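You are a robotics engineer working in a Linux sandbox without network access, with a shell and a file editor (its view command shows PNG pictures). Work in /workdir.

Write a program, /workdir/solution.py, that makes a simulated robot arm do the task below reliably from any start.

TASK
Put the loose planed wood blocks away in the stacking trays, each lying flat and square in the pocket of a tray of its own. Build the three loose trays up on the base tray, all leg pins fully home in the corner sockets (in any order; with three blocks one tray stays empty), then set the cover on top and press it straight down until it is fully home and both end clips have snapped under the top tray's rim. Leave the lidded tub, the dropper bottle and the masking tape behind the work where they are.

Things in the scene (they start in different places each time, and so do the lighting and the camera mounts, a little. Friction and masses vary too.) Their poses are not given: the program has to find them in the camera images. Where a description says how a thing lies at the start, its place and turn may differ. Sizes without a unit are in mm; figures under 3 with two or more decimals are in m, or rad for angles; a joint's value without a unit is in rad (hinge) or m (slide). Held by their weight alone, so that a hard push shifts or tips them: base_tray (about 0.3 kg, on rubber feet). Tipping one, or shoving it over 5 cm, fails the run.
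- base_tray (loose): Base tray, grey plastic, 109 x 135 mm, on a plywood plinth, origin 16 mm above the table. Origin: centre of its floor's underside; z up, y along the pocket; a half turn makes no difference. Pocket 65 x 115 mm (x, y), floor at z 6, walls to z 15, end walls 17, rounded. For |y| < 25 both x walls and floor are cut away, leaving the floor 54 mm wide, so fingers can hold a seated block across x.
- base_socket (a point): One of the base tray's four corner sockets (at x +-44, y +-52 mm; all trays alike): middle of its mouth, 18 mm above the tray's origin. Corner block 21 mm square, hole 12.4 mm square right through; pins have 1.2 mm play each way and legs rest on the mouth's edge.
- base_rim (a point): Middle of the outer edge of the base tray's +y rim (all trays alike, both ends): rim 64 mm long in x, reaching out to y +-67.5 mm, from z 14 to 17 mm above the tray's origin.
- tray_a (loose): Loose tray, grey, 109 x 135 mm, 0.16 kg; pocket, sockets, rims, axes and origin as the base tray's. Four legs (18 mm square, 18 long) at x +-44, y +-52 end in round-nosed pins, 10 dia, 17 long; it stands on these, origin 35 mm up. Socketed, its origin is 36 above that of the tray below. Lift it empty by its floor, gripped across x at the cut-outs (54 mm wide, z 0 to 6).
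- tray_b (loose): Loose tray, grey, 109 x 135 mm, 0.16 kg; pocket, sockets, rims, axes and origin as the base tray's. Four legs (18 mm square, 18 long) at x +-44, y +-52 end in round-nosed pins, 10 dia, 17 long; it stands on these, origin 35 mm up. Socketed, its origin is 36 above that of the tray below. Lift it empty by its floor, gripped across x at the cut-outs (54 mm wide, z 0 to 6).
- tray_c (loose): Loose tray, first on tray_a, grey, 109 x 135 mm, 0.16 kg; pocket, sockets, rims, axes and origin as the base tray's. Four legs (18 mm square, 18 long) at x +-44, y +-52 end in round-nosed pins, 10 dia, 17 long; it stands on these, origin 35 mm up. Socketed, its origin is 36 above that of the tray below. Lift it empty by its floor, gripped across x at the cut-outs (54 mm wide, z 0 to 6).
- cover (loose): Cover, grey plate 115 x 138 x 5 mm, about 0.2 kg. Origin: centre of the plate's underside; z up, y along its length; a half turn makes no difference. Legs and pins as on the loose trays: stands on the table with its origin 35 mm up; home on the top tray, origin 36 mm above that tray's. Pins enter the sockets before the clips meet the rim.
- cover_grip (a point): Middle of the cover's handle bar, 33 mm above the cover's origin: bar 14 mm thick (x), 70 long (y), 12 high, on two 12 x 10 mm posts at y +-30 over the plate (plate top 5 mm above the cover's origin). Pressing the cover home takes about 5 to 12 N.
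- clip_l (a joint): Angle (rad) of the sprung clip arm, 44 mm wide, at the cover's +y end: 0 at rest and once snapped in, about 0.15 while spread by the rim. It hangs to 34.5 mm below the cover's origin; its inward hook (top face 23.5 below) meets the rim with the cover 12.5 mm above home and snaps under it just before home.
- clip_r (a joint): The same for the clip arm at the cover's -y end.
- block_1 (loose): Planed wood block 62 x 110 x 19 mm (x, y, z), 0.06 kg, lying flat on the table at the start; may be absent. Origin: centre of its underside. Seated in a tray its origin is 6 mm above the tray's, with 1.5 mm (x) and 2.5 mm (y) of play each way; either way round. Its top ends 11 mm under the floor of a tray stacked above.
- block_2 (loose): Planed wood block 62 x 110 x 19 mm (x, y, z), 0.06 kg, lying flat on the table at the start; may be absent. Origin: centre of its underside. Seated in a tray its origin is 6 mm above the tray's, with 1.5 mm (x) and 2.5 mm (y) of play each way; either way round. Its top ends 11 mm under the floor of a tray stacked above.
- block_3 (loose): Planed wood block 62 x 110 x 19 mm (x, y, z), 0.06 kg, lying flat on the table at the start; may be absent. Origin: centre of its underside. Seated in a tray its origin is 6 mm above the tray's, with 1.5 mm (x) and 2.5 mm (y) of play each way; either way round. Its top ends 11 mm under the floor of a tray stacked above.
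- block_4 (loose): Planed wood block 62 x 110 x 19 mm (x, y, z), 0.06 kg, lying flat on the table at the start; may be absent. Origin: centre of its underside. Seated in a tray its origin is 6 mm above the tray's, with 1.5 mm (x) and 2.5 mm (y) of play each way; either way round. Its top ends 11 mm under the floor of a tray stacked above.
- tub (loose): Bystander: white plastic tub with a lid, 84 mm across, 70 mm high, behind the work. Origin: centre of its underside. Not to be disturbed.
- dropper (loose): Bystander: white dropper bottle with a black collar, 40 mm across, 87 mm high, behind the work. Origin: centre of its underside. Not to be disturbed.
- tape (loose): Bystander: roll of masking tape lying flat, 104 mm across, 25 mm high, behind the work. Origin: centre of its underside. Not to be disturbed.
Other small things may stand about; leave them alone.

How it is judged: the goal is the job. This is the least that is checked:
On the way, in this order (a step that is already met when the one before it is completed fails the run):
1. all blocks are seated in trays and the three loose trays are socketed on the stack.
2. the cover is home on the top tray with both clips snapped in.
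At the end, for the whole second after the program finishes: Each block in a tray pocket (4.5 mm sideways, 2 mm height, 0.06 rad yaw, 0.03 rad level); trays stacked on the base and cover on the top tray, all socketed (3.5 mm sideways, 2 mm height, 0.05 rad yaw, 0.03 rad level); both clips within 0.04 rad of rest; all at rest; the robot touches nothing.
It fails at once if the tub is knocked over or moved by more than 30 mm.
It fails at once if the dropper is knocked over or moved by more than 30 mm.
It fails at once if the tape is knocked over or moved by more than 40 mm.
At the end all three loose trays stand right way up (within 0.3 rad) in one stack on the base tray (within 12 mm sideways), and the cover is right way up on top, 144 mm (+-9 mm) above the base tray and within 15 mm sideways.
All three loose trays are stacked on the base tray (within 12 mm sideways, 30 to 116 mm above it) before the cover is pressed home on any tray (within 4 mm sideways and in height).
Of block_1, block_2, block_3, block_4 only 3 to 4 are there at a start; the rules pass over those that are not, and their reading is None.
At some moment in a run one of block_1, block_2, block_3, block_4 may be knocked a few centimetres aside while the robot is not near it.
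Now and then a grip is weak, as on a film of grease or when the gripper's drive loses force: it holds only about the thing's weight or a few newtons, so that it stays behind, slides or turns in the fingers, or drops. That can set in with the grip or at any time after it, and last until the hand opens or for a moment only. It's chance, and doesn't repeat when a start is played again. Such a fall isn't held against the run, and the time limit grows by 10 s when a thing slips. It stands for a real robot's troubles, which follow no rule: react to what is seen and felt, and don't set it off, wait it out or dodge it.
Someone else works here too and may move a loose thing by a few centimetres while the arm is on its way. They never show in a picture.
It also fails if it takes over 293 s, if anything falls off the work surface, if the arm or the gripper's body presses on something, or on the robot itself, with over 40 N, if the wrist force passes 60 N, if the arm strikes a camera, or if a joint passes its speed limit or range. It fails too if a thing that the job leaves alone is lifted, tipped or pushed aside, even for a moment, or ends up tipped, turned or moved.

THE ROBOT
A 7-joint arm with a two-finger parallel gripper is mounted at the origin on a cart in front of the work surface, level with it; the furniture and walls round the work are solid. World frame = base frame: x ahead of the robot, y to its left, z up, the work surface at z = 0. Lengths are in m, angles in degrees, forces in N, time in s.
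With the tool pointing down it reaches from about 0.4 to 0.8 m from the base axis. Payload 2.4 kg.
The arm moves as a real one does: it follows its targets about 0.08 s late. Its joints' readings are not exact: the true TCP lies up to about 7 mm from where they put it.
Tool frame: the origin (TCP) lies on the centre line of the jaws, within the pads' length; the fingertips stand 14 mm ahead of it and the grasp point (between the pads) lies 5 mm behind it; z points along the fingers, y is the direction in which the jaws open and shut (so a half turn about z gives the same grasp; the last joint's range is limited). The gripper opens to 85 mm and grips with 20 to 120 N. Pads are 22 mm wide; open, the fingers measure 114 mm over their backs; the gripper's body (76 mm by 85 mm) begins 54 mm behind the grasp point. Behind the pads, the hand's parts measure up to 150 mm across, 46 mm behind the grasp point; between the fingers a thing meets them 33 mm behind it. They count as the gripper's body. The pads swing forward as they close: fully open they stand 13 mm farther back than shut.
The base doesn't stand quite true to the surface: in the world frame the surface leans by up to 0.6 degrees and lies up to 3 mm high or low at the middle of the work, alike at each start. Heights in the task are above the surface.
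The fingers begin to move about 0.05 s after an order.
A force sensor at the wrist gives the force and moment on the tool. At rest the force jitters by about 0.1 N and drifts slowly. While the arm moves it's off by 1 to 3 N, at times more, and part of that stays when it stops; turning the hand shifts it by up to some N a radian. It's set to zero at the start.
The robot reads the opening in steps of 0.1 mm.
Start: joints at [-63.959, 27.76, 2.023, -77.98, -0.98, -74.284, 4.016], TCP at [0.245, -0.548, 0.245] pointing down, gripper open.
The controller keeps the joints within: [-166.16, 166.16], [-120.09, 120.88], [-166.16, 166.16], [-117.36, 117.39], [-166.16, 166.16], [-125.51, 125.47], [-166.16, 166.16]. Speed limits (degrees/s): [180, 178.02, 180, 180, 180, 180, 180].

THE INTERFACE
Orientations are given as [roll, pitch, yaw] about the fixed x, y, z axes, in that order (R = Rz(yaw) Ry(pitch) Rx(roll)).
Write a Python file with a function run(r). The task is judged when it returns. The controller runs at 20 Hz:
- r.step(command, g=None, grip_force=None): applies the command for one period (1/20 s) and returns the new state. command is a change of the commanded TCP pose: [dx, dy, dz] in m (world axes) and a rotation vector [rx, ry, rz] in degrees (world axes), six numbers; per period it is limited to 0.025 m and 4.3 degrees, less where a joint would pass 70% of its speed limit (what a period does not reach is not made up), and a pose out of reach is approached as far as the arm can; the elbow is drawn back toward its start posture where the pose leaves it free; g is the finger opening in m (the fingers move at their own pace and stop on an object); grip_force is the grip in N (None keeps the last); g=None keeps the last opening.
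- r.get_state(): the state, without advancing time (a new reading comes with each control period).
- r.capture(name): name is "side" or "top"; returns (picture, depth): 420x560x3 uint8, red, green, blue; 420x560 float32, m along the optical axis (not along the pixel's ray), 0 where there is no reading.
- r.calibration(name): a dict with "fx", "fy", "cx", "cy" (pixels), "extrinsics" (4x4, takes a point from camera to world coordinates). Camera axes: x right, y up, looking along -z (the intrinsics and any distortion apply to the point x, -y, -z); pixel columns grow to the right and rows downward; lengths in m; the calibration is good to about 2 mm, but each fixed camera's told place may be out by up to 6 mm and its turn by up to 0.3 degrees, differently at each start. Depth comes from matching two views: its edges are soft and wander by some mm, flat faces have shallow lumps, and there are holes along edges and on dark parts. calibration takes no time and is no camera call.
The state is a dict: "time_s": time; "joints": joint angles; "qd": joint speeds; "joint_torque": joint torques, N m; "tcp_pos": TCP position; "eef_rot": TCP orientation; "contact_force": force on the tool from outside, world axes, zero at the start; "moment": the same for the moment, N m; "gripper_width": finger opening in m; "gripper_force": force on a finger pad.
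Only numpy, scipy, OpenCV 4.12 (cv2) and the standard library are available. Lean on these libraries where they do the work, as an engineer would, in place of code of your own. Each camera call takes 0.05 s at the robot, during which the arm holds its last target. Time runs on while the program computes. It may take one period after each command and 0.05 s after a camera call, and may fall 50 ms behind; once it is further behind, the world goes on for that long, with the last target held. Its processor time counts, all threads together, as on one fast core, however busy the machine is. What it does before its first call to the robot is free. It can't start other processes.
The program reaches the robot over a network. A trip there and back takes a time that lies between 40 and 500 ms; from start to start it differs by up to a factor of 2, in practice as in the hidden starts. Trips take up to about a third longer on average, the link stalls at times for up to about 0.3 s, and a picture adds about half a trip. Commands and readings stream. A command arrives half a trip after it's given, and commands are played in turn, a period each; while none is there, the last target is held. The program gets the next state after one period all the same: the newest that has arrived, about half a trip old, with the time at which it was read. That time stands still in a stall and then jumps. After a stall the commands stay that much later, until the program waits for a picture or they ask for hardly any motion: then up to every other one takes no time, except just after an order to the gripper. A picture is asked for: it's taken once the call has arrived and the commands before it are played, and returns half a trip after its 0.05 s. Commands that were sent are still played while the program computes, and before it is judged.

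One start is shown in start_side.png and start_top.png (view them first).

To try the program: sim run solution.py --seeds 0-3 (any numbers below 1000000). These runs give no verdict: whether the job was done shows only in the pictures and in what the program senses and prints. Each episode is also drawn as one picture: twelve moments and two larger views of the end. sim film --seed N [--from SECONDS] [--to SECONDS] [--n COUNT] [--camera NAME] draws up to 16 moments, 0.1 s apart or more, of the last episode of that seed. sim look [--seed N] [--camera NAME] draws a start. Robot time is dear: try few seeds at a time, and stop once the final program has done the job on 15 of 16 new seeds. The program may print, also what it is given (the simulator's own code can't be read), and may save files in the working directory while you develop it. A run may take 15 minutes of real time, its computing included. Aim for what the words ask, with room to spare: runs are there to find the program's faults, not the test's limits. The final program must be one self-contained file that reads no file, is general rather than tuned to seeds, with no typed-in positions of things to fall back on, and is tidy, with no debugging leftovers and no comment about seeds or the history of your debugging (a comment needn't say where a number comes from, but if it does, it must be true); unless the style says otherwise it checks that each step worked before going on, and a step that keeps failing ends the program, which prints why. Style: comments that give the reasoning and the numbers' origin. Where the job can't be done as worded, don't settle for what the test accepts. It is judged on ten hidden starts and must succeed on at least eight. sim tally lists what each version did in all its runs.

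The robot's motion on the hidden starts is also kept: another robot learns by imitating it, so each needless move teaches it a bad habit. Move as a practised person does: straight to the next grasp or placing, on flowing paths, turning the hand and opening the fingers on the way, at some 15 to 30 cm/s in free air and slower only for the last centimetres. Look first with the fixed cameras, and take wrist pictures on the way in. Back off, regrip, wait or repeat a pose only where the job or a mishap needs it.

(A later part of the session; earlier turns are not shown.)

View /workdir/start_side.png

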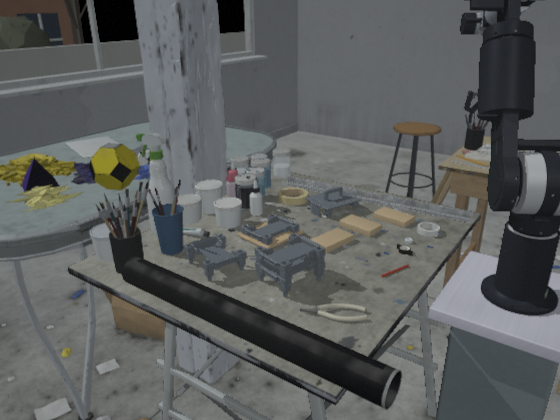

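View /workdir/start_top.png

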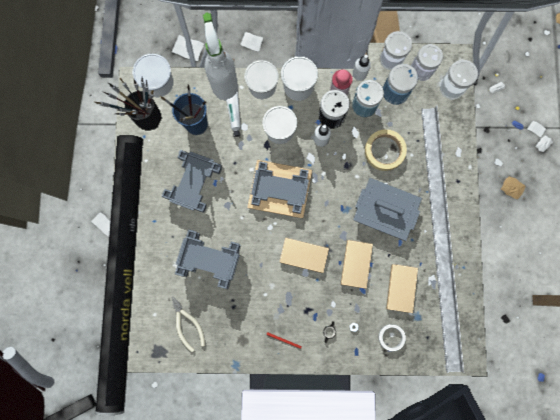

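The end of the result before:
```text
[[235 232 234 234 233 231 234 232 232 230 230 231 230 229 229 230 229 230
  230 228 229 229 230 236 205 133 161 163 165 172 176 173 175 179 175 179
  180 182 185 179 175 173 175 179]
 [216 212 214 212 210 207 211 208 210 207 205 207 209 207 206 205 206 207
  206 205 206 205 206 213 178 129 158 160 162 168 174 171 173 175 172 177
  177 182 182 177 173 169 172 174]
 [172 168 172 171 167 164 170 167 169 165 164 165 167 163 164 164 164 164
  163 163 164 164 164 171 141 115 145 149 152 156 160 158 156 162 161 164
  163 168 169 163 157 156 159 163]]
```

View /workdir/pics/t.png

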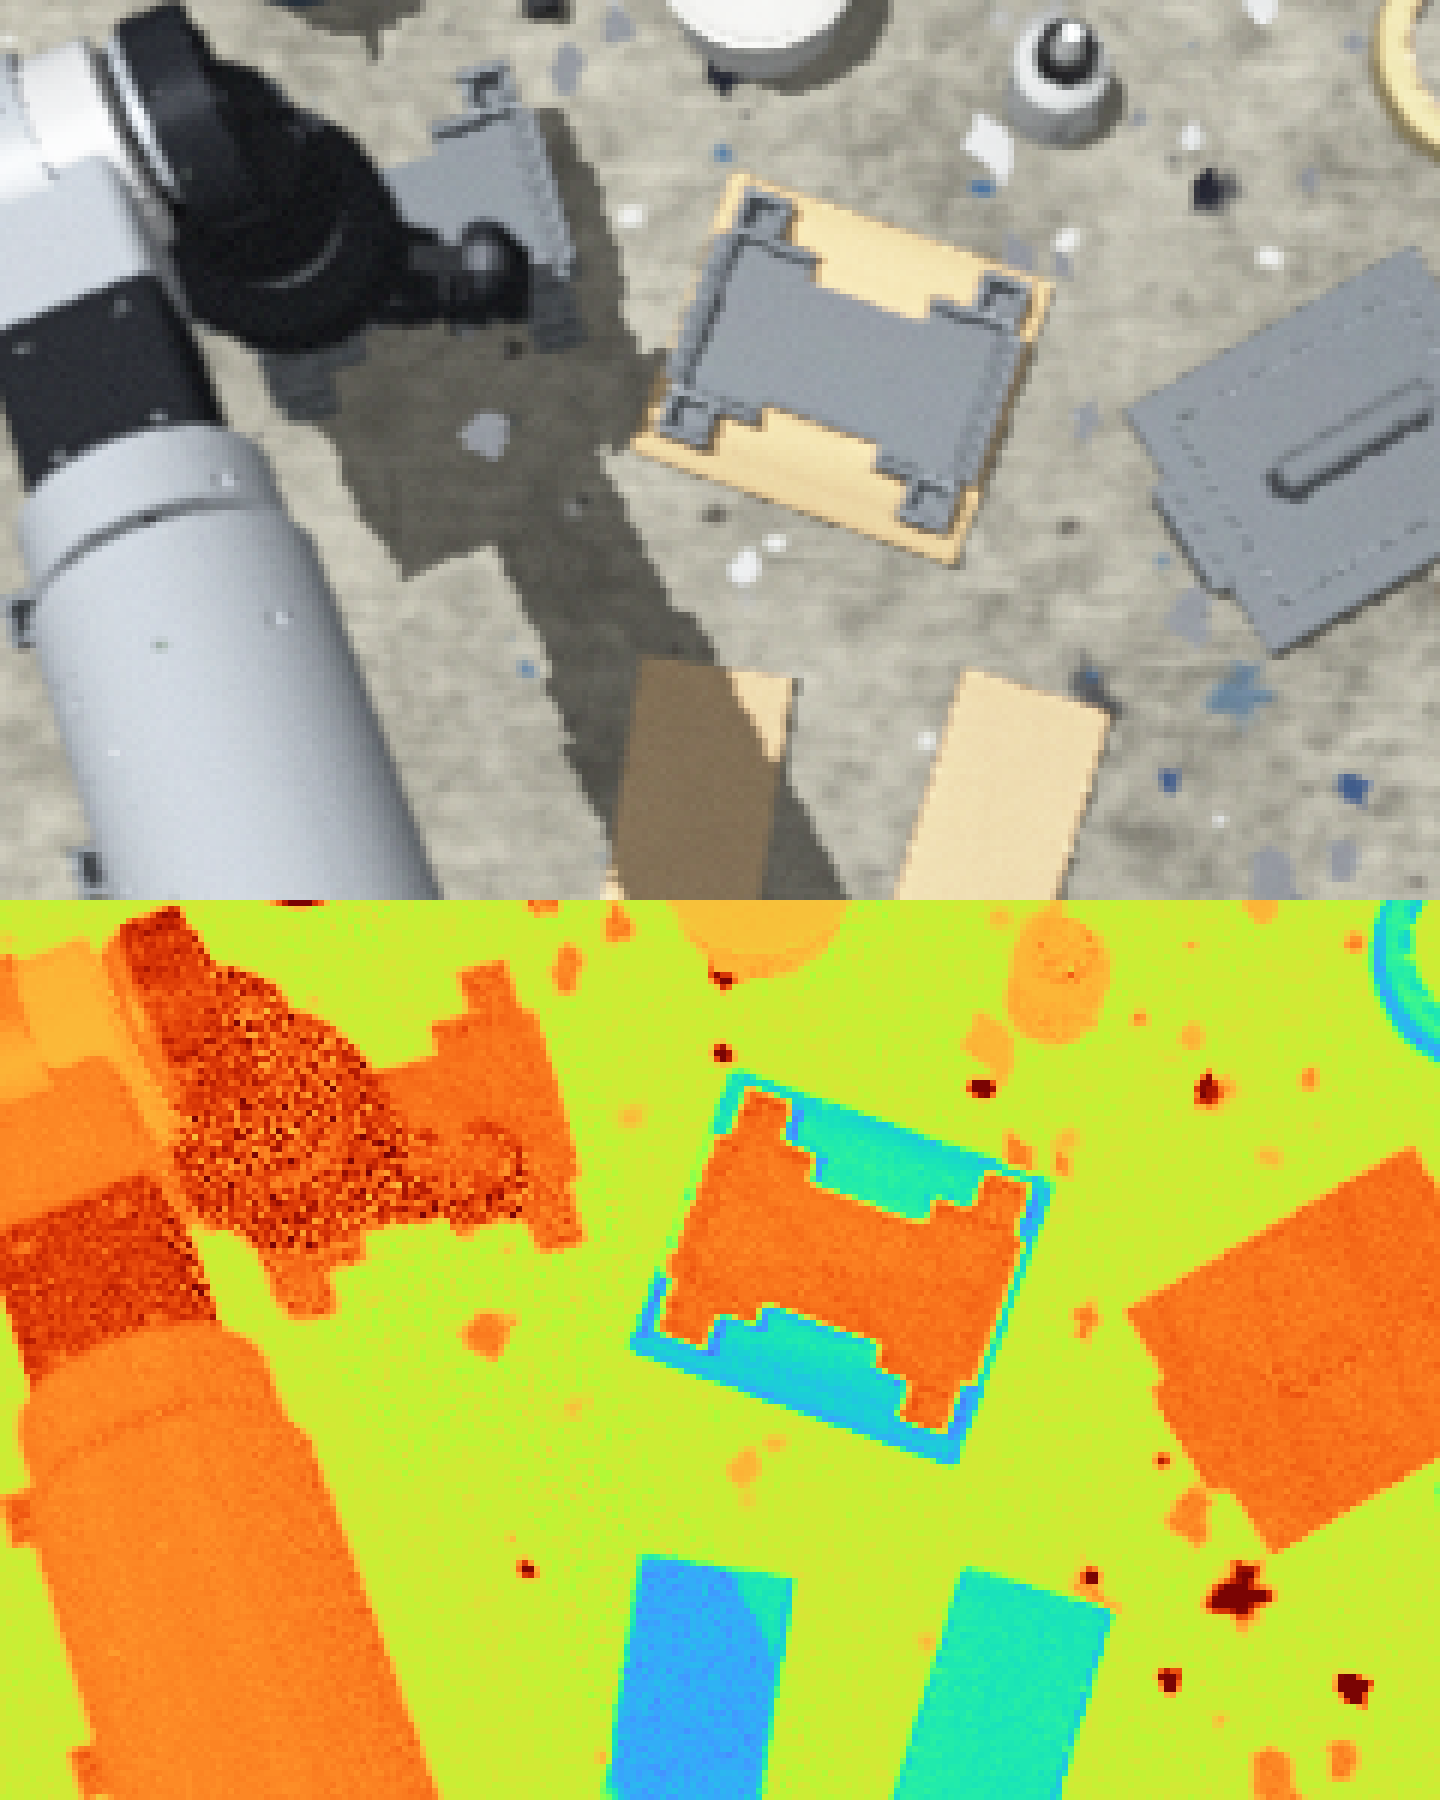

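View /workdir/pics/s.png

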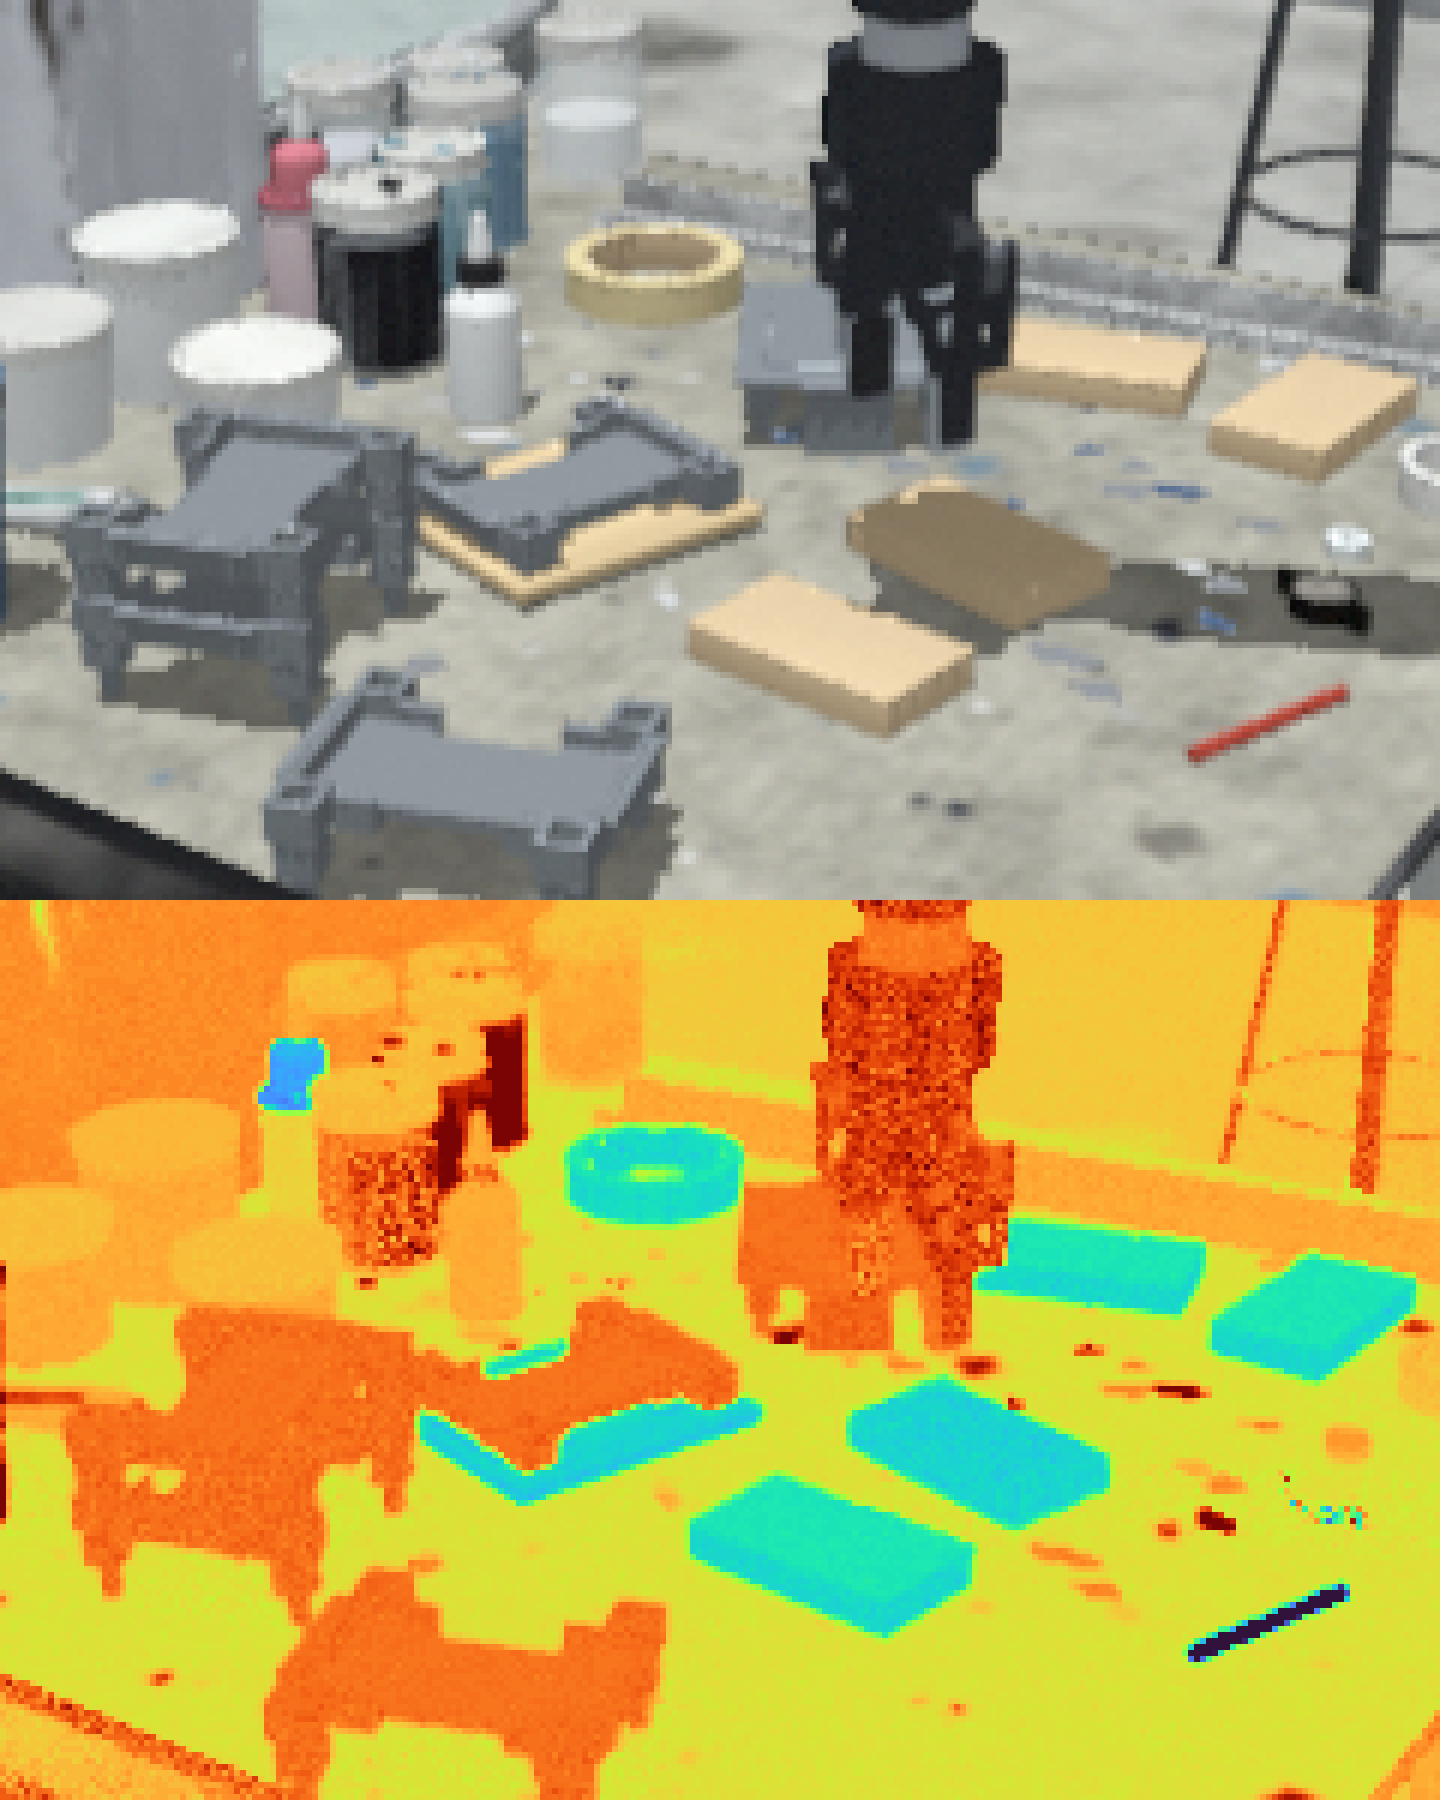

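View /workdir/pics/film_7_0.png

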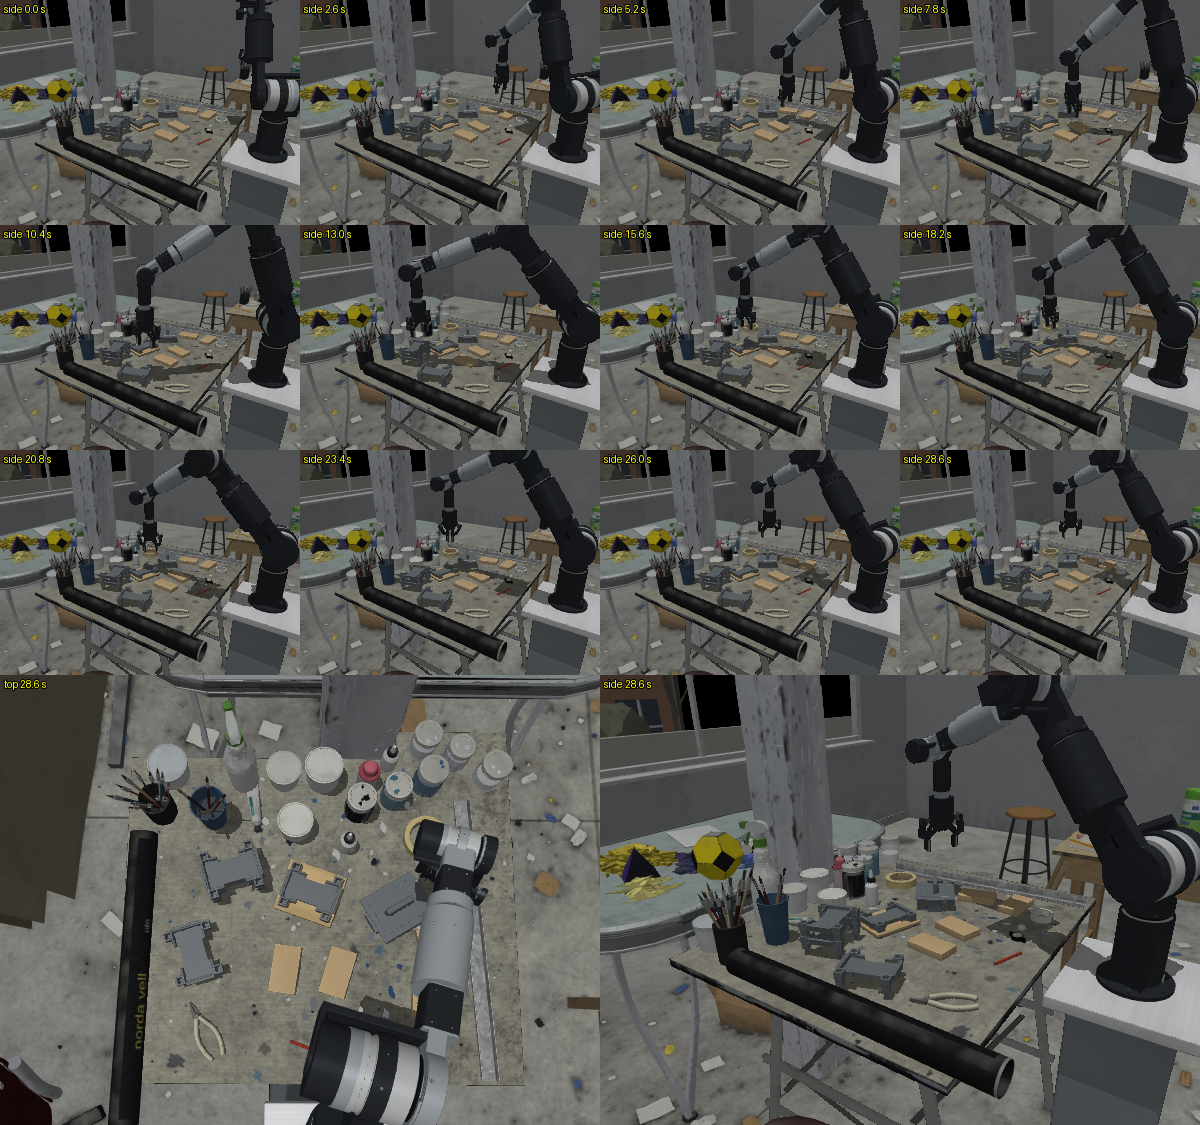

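```bash
cd /workdir; mkdir -p src; cat > src/a_geom.py <<'E'
import itertools

import cv2
import numpy as np
from scipy.ndimage import gaussian_filter1d
from scipy.spatial import cKDTree
from scipy.spatial.transform import Rotation

cv2.setNumThreads(1)        # all threads count as computing time

MM = 1e-3
UP = np.array([0.0, 0.0, 1.0])


class Mishap(Exception):
    """A step did not work; the job goes on from a fresh look at the table."""


class GiveUp(Exception):
    """The job cannot go on."""


# ----------------------------------------------------------------------------- poses

def turn(rotvec):
    return cv2.Rodrigues(np.asarray(rotvec, float))[0]


def rotvec_of(R):
    return Rotation.from_matrix(R).as_rotvec()


def pose(p=(0, 0, 0), R=None):
    T = np.eye(4)
    T[:3, 3] = p
    if R is not None:
        T[:3, :3] = R
    return T


def flat(x, y, z, yaw):
    return pose((x, y, z), turn((0, 0, yaw)))


def inv(T):
    return pose(-T[:3, :3].T @ T[:3, 3], T[:3, :3].T)


def apply(T, points):
    return points @ T[:3, :3].T + T[:3, 3]


def nudged(T, d):
    """T shifted by d[:3] and turned about its own origin by d[3:], both in world axes."""
    return pose(T[:3, 3] + d[:3], turn(d[3:6]) @ T[:3, :3])


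def raised(T, dz):
    return pose(T[:3, 3] + dz * UP, T[:3, :3])


def difference(A, B):
    """The nudge that takes B to A."""
    return np.r_[A[:3, 3] - B[:3, 3], rotvec_of(A[:3, :3] @ B[:3, :3].T)]


def yaw_of(T):
    return np.arctan2(T[1, 0], T[0, 0])


def tilt_of(T):
    return np.arccos(min(1.0, abs(T[2, 2])))


def apart(A, B):
    return np.linalg.norm(A[:2, 3] - B[:2, 3])


# ----------------------------------------------------------------------------- shapes
# A shape is a list of convex parts, each given by its corners. Sizes are the task's, in mm,
# except where a comment says they were read from pictures.

def box(x0, x1, y0, y1, z0, z1):
    return np.array(list(itertools.product((x0, x1), (y0, y1), (z0, z1)))) * MM


def lathe(profile, x=0.0, y=0.0, sides=12):
    """A round part from (radius, z) pairs."""
    angles = np.arange(sides) * 2 * np.pi / sides
    return np.array([(x + r * np.cos(a), y + r * np.sin(a), z) for r, z in profile for a in angles]) * MM


def both_ends(*parts):
    return [p * (1, s, 1) for p in parts for s in (1, -1)]


def four_corners(*parts):
    return [p * (s, 1, 1) for p in both_ends(*parts) for s in (1, -1)]


WALL = 36.0
TRAY_BODY = ([box(-27, 27, -60, 60, 0, 6)]
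             + both_ends(box(-WALL, WALL, 25, 61, 0, 6), box(-WALL, WALL, 57.5, 61, 0, 17),
                         box(-32, 32, 58, 67.5, 14, 17))
             + four_corners(box(32.5, WALL, 25, 61, 0, 15), box(33.5, 54.5, 41.5, 62.5, 0, 18)))
LEGS = four_corners(box(35, 53, 43, 61, -18, 0), lathe([(5, -18), (5, -30), (3.5, -33.5), (1, -35)], 44, 52, 8))
SHAPES = {
    "block": [box(-31, 31, -55, 55, 0, 19)],
    "base": TRAY_BODY,
    "tray": TRAY_BODY + LEGS,
    "cover": ([box(-57.5, 57.5, -69, 69, 0, 5), box(-7, 7, -35, 35, 27, 39)] + LEGS
              + both_ends(box(-6, 6, 25, 35, 5, 27), box(-22, 22, 69, 73, -34.5, 4))),
}
COLOUR = {"block": "wood", "base": "grey", "tray": "grey", "cover": "grey"}
STANDS_AT = {"block": 0.0, "base": 16 * MM, "tray": 35 * MM, "cover": 35 * MM}
PITCH = 36 * MM             # from one tray's origin to the next, socketed
FLOOR = 6 * MM              # from a tray's origin to that of the block in it
E
cat > src/b_vision.py <<'E'


# ----------------------------------------------------------------------------- pictures

class View:
    """One picture, sorted into the materials of the job by hue, which shadows hardly change."""

    def __init__(self, picture, depth, lens, camera):
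        self.rgb, self.depth, self.lens = picture.astype(np.float32), depth, lens
        self.place(camera)
        soft = cv2.GaussianBlur(self.rgb, (3, 3), 0.5) + 2
        hue = cv2.log(2 * soft[..., 2] / (soft[..., 0] + soft[..., 1]))
        grey = cv2.cvtColor(self.rgb, cv2.COLOR_RGB2GRAY)
        # The bare table within the arm's reach is the reference for the lighting of the day.
        cloud = self.cloud(4)
        bare = (np.abs(cloud - (0.55, 0, 0)) < (0.2, 0.35, 0.015)).all(-1)
        hue -= np.median(hue[::4, ::4][bare])
        self.hue = hue
        dark = grey < 0.25 * np.median(grey[::4, ::4][bare])
        self.masks = {"dark": dark, "wood": (hue < -0.09) & ~dark, "grey": (hue > 0.13) & (hue < 0.35) & ~dark}
        self.nearest = cv2.erode(np.where(depth > 0, depth, np.float32(9)), np.ones((3, 3), np.uint8))

    def place(self, camera):
        self.camera, self.from_world = camera, inv(camera)

    def cloud(self, stride=1):
        """World points of the pixels; holes come out at the camera."""
        c, d = self.lens, self.depth[::stride, ::stride]
        v, u = np.mgrid[:self.depth.shape[0]:stride, :self.depth.shape[1]:stride]
        return apply(self.camera, np.stack([(u - c["cx"]) / c["fx"] * d, (c["cy"] - v) / c["fy"] * d, -d], -1))

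    def project(self, points):
        """Pixels and depths of world points."""
        c, q = self.lens, apply(self.from_world, points)
        d = -q[..., 2]
        return np.stack([c["cx"] + c["fx"] * q[..., 0] / d, c["cy"] - c["fy"] * q[..., 1] / d], -1), d


def pick(image, uv):
    """Nearest-pixel values at uv[..., (column, row)]."""
    at = np.rint(uv).astype(int)
    return image[at[..., 1].clip(0, image.shape[0] - 1), at[..., 0].clip(0, image.shape[1] - 1)]


def sample(image, uv):
    """Interpolated values at a two-dimensional array of points."""
    return cv2.remap(image, uv.astype(np.float32), None, cv2.INTER_LINEAR, borderMode=cv2.BORDER_REPLICATE)


def outline(view, T, parts, hiders=()):
    """Points, about a pixel apart, on the outline of a shape at T (in the shape's frame) and their outward
    normals in the picture. Hiders are parts that cover the outline but are not drawn well enough to fit."""
    fine = 4
    every = list(parts) + list(hiders)
    corners = np.vstack(every)
    uv = view.project(apply(T, corners))[0]
    origin = uv.min(0) - 4
    canvas = np.zeros(((np.ptp(uv, axis=0) + 8) * fine).astype(int)[::-1], np.uint8)
    starts, ends, first = [], [], 0
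    for k, part in enumerate(every):
        hull = first + cv2.convexHull(uv[first:first + len(part)].astype(np.float32), returnPoints=False)[:, 0]
        cv2.fillConvexPoly(canvas, np.rint((uv[hull] - origin) * fine * 16).astype(np.int32), 1, shift=4)
        if k < len(parts):
            starts.append(hull)
            ends.append(np.r_[hull[1:], hull[0]])
        first += len(part)
    a, b = np.concatenate(starts), np.concatenate(ends)
    along = uv[b] - uv[a]
    length = np.linalg.norm(along, axis=1)
    count = np.rint(length / 1.2).astype(int)
    edge = np.repeat(np.arange(len(a)), count)
    share = ((np.arange(len(edge)) - (np.cumsum(count) - count)[edge] + 0.5) / count[edge])[:, None]
    points = corners[a[edge]] * (1 - share) + corners[b[edge]] * share
    at = uv[a[edge]] + along[edge] * share - origin
    normals = along[edge, ::-1] * (1, -1) / length[edge, None]
    across = np.array([-1.5, -0.6, 0.45, 1.0, 2.0])
    covered = pick(canvas, (at[:, None] + across[:, None] * normals[:, None]) * fine)
    keep = (covered == (across < 0)).all(1)
    return points[keep], normals[keep]


class Outline:
    """The outline of one shape in one picture; where(x) gives the shape's pose from the unknowns x[used]."""

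    def __init__(self, view, parts, colour, where, used, hiders=()):
        self.view, self.parts, self.colour, self.hiders = view, parts, colour, hiders
        self.where, self.used = where, np.asarray(used)
        self.hits = self.misses = 0

    def trace(self, x):
        """Lay out the outline at x, and find how the unknowns move the shape."""
        own = x[self.used]
        T = self.where(own)
        self.points, self.normals = outline(self.view, T, self.parts, self.hiders)
        moved = np.array([self.where(own + step) for step in np.eye(len(own)) * 1e-5])
        self.motion = (moved - T)[:, :3] / 1e-5

    def hidden(self, uv, depth):
        """Whether the black hand or something nearer covers the outline there."""
        view = self.view
        covered = pick(view.nearest, uv) < depth - 0.04
        if self.colour != "dark":
            for side in (-1.5, 0, 1.5):
                covered |= pick(view.masks["dark"], uv + side * self.normals)
        return covered

    def measure(self, x, reach):
        """Distances in pixels to the edge seen, looked for within reach, and their derivatives by x[used]."""
        view, normals = self.view, self.normals
        if not len(normals):
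            return np.zeros(0), np.zeros((0, len(self.used)))
        world = apply(self.where(x[self.used]), self.points)
        uv, depth = view.project(world)
        steps = np.arange(-reach - 1, reach + 1.1, 0.5)
        inside = pick(view.masks[self.colour], uv[:, None] + steps[:, None] * normals[:, None])
        crossing = inside[:, :-3] & inside[:, 1:-2] & ~inside[:, 2:-1] & ~inside[:, 3:]
        middles = steps[1:-2] + 0.25
        rough = middles[np.where(crossing, np.abs(middles), 99).argmin(1)]
        at = uv + rough[:, None] * normals
        visible = ~self.hidden(uv, depth)
        found = crossing.any(1) & visible & ~self.hidden(at, depth)

        # Each pixel across the edge is a mixture of the two sides; the shape's shares add up to the edge's place.
        line = sample(view.rgb, at[:, None] + np.linspace(-1.75, 1.75, 8)[:, None] * normals[:, None])
        if self.colour == "dark":
            level = line.sum(-1)
            mine, other = level[:, -1:] - level, level - level[:, :1]
        else:
            warm, blue = line[..., 0] + line[..., 1], line[..., 2]
            mine = warm * blue[:, -1:] - blue * warm[:, -1:]
            other = blue * warm[:, :1] - warm * blue[:, :1]
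        total = mine + other
        offset = rough - 2 + 0.5 * (mine / np.where(total == 0, 1, total)).clip(0, 1).sum(1)

        self.hits = np.sum(found & (np.abs(offset) < 0.9))
        self.misses = np.sum(visible & ~pick(view.masks[self.colour], uv - 1.4 * normals))
        self.last = uv, offset, found
        gradient = np.stack([((view.project(world + e * 1e-4)[0] - uv) * normals).sum(1) for e in np.eye(3)], 1) / 1e-4
        lever = (gradient[:, :, None] * np.c_[self.points, np.ones(len(uv))][:, None]).reshape(-1, 12)
        return offset[found], (lever @ self.motion.reshape(-1, 12).T)[found]

    def equations(self, x, reach):
        """Normal equations for x[used]. The whole outline may be shifted by 0.12 pixel or fattened by 0.3 pixel
        without meaning anything, so that many points don't add up to more certainty than there is."""
        offset, J = self.measure(x, reach)
        if not len(offset):
            return np.zeros((len(self.used),) * 2), np.zeros(len(self.used))
        n = len(self.used)
        J = np.c_[J, self.normals[self.last[2]], np.ones(len(J))]
        weight = 1 / (1 + (offset / (0.35 * reach)) ** 2) / 0.35 ** 2
        H, g = J.T @ (J * weight[:, None]), J.T @ (weight * offset)
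        K = np.linalg.solve(H[n:, n:] + np.diag(np.array([0.12, 0.12, 0.3]) ** -2), H[n:, :n]).T
        return H[:n, :n] - K @ H[n:, :n], g[:n] - K @ g[n:]


def fit(outlines, prior, covariance, reaches=(4, 3, 2, 1.5, 1.5)):
    """The unknowns that lay the outlines on the pictures, and their covariance (an iterated Kalman update)."""
    x, information = prior.copy(), np.linalg.inv(covariance)
    for k, reach in enumerate(reaches):
        H, g = information.copy(), information @ (prior - x)
        for o in outlines:
            if k % 3 == 0:
                o.trace(x)
            dH, dg = o.equations(x, reach)
            H[np.ix_(o.used, o.used)] += dH
            g[o.used] += dg
        x += np.linalg.solve(H, g)
    return x, np.linalg.inv(H)


def agreement(outlines):
    """The share of the outlines' telling points that lie on an edge; few points count for little."""
    hits = sum(o.hits for o in outlines)
    return hits / (hits + sum(o.misses for o in outlines) + 4)


# ----------------------------------------------------------------------------- finding things from above

CELL = 4 * MM
GRID_ORIGIN, GRID_SIZE = np.array([0.24, -0.48]), (150, 250)       # the table within the arm's reach
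YAWS = np.radians(np.arange(0, 180, 7.5))
UPPER_FACE = {"block": 19 * MM, "base": 10 * MM, "tray": 10 * MM, "cover": 5 * MM}


def stencils(kind):
    """For each yaw, a filter that scores 1 on the thing's footprint with nothing of the kind round it."""
    result = []
    for yaw in YAWS:
        canvas = np.zeros((53 * 4, 53 * 4), np.uint8)
        for part in SHAPES[kind]:
            cells = apply(flat(0, 0, 0, yaw), part)[:, 1::-1] / CELL * 4 + 105.5
            cv2.fillConvexPoly(canvas, cv2.convexHull(np.rint(cells).astype(np.int32)), 1)
        body = cv2.resize(canvas.astype(np.float32), (53, 53), interpolation=cv2.INTER_AREA)
        ring = cv2.dilate(body, cv2.getStructuringElement(cv2.MORPH_ELLIPSE, (7, 7))) - body
        result.append(body / body.sum() - 0.8 * ring / ring.sum())
    return result


STENCILS = {kind: stencils(kind) for kind in SHAPES}


def candidates(top, heights, kind, z, least):
    """(score, pose) of the places where the top picture looks like such a thing with its origin at height z."""
    face = z + UPPER_FACE[kind]
    cells = np.moveaxis(np.indices(GRID_SIZE), 0, -1) * CELL + GRID_ORIGIN
    uv = top.project(np.dstack([cells, np.full(GRID_SIZE, face)]))[0]
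    likely = pick(top.masks[COLOUR[kind]], uv) * np.clip(2 - np.abs(pick(heights, uv) - face) / 0.016, 0, 1)
    likely = likely.astype(np.float32)
    scores = np.array([cv2.filter2D(likely, -1, s, borderType=cv2.BORDER_CONSTANT) for s in STENCILS[kind]])
    best, found = scores.max(0), []
    while best.max() > least:
        i, j = np.unravel_index(best.argmax(), best.shape)
        found.append((best[i, j], flat(*cells[i, j], z, YAWS[scores[:, i, j].argmax()])))
        best[np.linalg.norm(cells - cells[i, j], axis=-1) < 0.055] = 0
    return found
E
cat > t1.py <<'E'
import pickle,glob,time
exec(open('src/a_geom.py').read()+open('src/b_vision.py').read())
for f in sorted(glob.glob('data/c*')):
    d=pickle.load(open(f,'rb')); t=time.time()
    V={n:View(*d[n][0],d['cal_'+n],d['cal_'+n]['extrinsics']) for n in ('top','side')}; t1=time.time()
    top=V['top']; H=cv2.medianBlur(top.cloud()[...,2].astype(np.float32),3)
    print(f,t1-t)
    for k,z in (('block',0),('base',.016),('tray',.035),('tray',.071),('cover',.035)):
        c=candidates(top,H,k,z,.45)
        print(' ',k,z,[(round(float(s),2),(T[:2,3]*1e3).round().tolist(),round(np.degrees(yaw_of(T)))) for s,T in c])
        s,T=c[0]; p=apply(T,np.array([[.015,.0,.01 if k!='block' else .019]]))
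        print('      hue',[float(pick(v.hue,v.project(p)[0])[0].round(2)) for v in V.values()])
    print(time.time()-t1)
E
python3 t1.py
```

```text
data/c0_888.pkl 0.0872032642364502
  block 0 [(0.91, [416.0, 24.0], 75), (0.88, [432.0, 148.0], 45), (0.87, [452.0, -112.0], 90), (0.87, [416.0, -228.0], 90)]
      hue [-0.1899999976158142, -0.17000000178813934]
  base 0.016 [(0.86, [604.0, 64.0], 15), (0.69, [628.0, -128.0], 142)]
      hue [0.18000000715255737, 0.15000000596046448]
  tray 0.035 [(0.88, [628.0, -128.0], 142), (0.75, [600.0, 64.0], 15), (0.55, [580.0, 284.0], 45), (0.46, [624.0, 324.0], 30)]
      hue [0.1599999964237213, 0.15000000596046448]
  tray 0.071 [(0.86, [428.0, 288.0], 0)]
      hue [0.18000000715255737, 0.15000000596046448]
  cover 0.035 [(0.83, [600.0, 304.0], 45), (0.63, [628.0, -128.0], 142), (0.56, [604.0, 60.0], 23)]
      hue [0.18000000715255737, 0.15000000596046448]
0.9578573703765869
data/c1_889.pkl 0.0458676815032959
  block 0 [(0.92, [452.0, 116.0], 82), (0.91, [372.0, -228.0], 172), (0.9, [444.0, -4.0], 75), (0.88, [496.0, -228.0], 105)]
      hue [-0.1899999976158142, -0.18000000715255737]
  base 0.016 [(0.85, [632.0, 56.0], 158), (0.7, [488.0, 328.0], 105), (0.51, [572.0, -164.0], 23), (0.49, [628.0, -132.0], 38), (0.46, [580.0, -104.0], 105)]
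      hue [0.1599999964237213, 0.14000000059604645]
  tray 0.035 [(0.89, [488.0, 324.0], 105), (0.58, [596.0, -144.0], 30), (0.54, [628.0, 56.0], 158)]
      hue [0.15000000596046448, 0.12999999523162842]
  tray 0.071 [(0.87, [672.0, 236.0], 15)]
      hue [0.17000000178813934, 0.14000000059604645]
  cover 0.035 [(0.89, [596.0, -144.0], 30), (0.61, [488.0, 324.0], 105), (0.51, [632.0, 60.0], 158)]
      hue [0.1599999964237213, 0.14000000059604645]
0.9106087684631348
data/c2_890.pkl 0.021512746810913086
  block 0 [(0.9, [436.0, -20.0], 82), (0.9, [432.0, 120.0], 98), (0.89, [452.0, -184.0], 90)]
      hue [-0.1899999976158142, -0.18000000715255737]
  base 0.016 [(0.84, [620.0, 0.0], 0), (0.63, [656.0, 204.0], 105), (0.46, [424.0, 308.0], 15)]
      hue [0.14000000059604645, 0.14000000059604645]
  tray 0.035 [(0.84, [652.0, 200.0], 105), (0.73, [620.0, 0.0], 0), (0.54, [432.0, 304.0], 7), (0.51, [488.0, 312.0], 172)]
      hue [0.15000000596046448, 0.14000000059604645]
  tray 0.071 [(0.86, [612.0, -220.0], 90)]
      hue [0.14000000059604645, 0.14000000059604645]
  cover 0.035 [(0.85, [460.0, 308.0], 7), (0.63, [652.0, 204.0], 105), (0.54, [620.0, 0.0], 0)]
      hue [0.14000000059604645, 0.14000000059604645]
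0.673452615737915
data/c3_892.pkl 0.020453214645385742
  block 0 [(0.92, [468.0, 44.0], 142), (0.89, [428.0, -132.0], 82), (0.86, [444.0, -232.0], 90)]
      hue [-0.1599999964237213, -0.18000000715255737]
  base 0.016 []
Traceback (most recent call last):
  File "/workdir/t1.py", line 11, in <module>
    s,T=c[0]; p=apply(T,np.array([[.015,.0,.01 if k!='block' else .019]]))
        ~^^^
IndexError: list index out of range
```

```bash
cd /workdir; cat > t2.py <<'E'
import pickle,glob,time
exec(open('src/a_geom.py').read()+open('src/b_vision.py').read())
for f in sorted(glob.glob('data/c*')):
    d=pickle.load(open(f,'rb'))
    for n in ('top','side'):
        v=View(*d[n][0],d['cal_'+n],d['cal_'+n]['extrinsics']); C=v.cloud(); rgb=v.rgb+2
        reg=(np.abs(C[...,:2]-(.52,.03))<(.16,.33)).all(-1)
        h=np.log(rgb[...,2]/rgb[...,0]); g=np.log(rgb[...,2]/rgb[...,1])
        tb=reg&(np.abs(C[...,2])<.01); h0=np.median(h[tb]); g0=np.median(g[tb])
        gr=reg&(C[...,2]>.035)&(h>h0); wd=reg&(h<h0-.1); wh=(np.abs(C-(.8,.07,.07))<(.05,.05,.015)).all(-1)
        print(f[5:7],n,np.median(rgb[tb],0),*[ '%s %s %s'%(k,np.percentile(h[m]-h0,[10,50,90]).round(2),np.percentile(g[m]-g0,[10,50,90]).round(2)) for k,m in (('tb',tb),('gr',gr),('wd',wd),('wh',wh))])
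E
python3 t2.py
```

```text
c0 top [170. 166. 149.] tb [-0.01  0.    0.01] [-0.01  0.    0.01] gr [0.04 0.1  0.22] [0.03 0.08 0.16] wd [-0.29 -0.23 -0.19] [-0.19 -0.15 -0.09] wh [0.1  0.1  0.11] [0.08 0.08 0.09]
c0 side [131. 128. 117.] tb [-0.19  0.    0.02] [-0.11  0.    0.02] gr [0.17 0.18 0.19] [0.12 0.13 0.13] wd [-0.27 -0.23 -0.19] [-0.17 -0.13 -0.11] wh [0.06 0.07 0.07] [0.05 0.06 0.06]
c1 top [172. 169. 156.] tb [-0.01  0.    0.01] [-0.01  0.    0.01] gr [0.04 0.09 0.2 ] [0.03 0.08 0.13] wd [-0.31 -0.23 -0.2 ] [-0.18 -0.14 -0.08] wh [0.08 0.09 0.09] [0.07 0.07 0.07]
c1 side [126. 125. 116.] tb [-0.25  0.    0.02] [-0.14  0.    0.01] gr [0.16 0.17 0.18] [0.1  0.11 0.12] wd [-0.27 -0.23 -0.2 ] [-0.16 -0.13 -0.11] wh [0.06 0.07 0.07] [0.05 0.05 0.06]
c2 top [167. 164. 154.] tb [-0.01  0.    0.01] [-0.01  0.    0.01] gr [0.04 0.1  0.17] [0.03 0.07 0.15] wd [-0.34 -0.24 -0.21] [-0.2  -0.15 -0.08] wh [0.07 0.08 0.08] [0.06 0.06 0.06]
c2 side [131. 129. 120.] tb [-0.01  0.    0.01] [-0.01  0.    0.01] gr [0.13 0.15 0.16] [0.12 0.14 0.15] wd [-0.29 -0.24 -0.21] [-0.17 -0.14 -0.12] wh [0.06 0.06 0.08] [0.05 0.05 0.06]
c3 top [175. 172. 157.] tb [-0.01  0.    0.01] [-0.01  0.    0.01] gr [0.04 0.11 0.16] [0.03 0.08 0.13] wd [-0.29 -0.21 -0.15] [-0.17 -0.14 -0.09] wh [0.09 0.09 0.1 ] [0.07 0.08 0.08]
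c3 side [129. 128. 119.] tb [-0.22  0.    0.02] [-0.13  0.    0.01] gr [0.12 0.13 0.14] [0.09 0.1  0.11] wd [-0.26 -0.24 -0.2 ] [-0.16 -0.14 -0.12] wh [0.06 0.06 0.08] [0.05 0.05 0.06]
c4 top [185. 183. 168.] tb [-0.14  0.    0.01] [-0.12  0.    0.01] gr [0.03 0.1  0.2 ] [0.03 0.08 0.16] wd [-0.26 -0.18 -0.14] [-0.17 -0.14 -0.11] wh [0.1  0.11 0.11] [0.09 0.09 0.09]
c4 side [130. 129. 117.] tb [-0.23  0.    0.02] [-0.13  0.    0.02] gr [0.13 0.16 0.17] [0.1  0.13 0.14] wd [-0.25 -0.23 -0.18] [-0.15 -0.13 -0.1 ] wh [0.07 0.07 0.08] [0.05 0.05 0.06]
c5 top [182. 176. 161.] tb [-0.01  0.    0.01] [-0.01  0.    0.01] gr [0.06 0.13 0.18] [0.05 0.09 0.13] wd [-0.32 -0.18 -0.14] [-0.17 -0.14 -0.08] wh [0.12 0.14 0.14] [0.09 0.1  0.11]
c5 side [158. 153. 141.] tb [-0.04  0.    0.01] [-0.02  0.    0.01] gr [0.12 0.13 0.15] [0.08 0.1  0.11] wd [-0.29 -0.21 -0.18] [-0.17 -0.13 -0.11] wh [0.05 0.07 0.08] [0.04 0.05 0.06]
```

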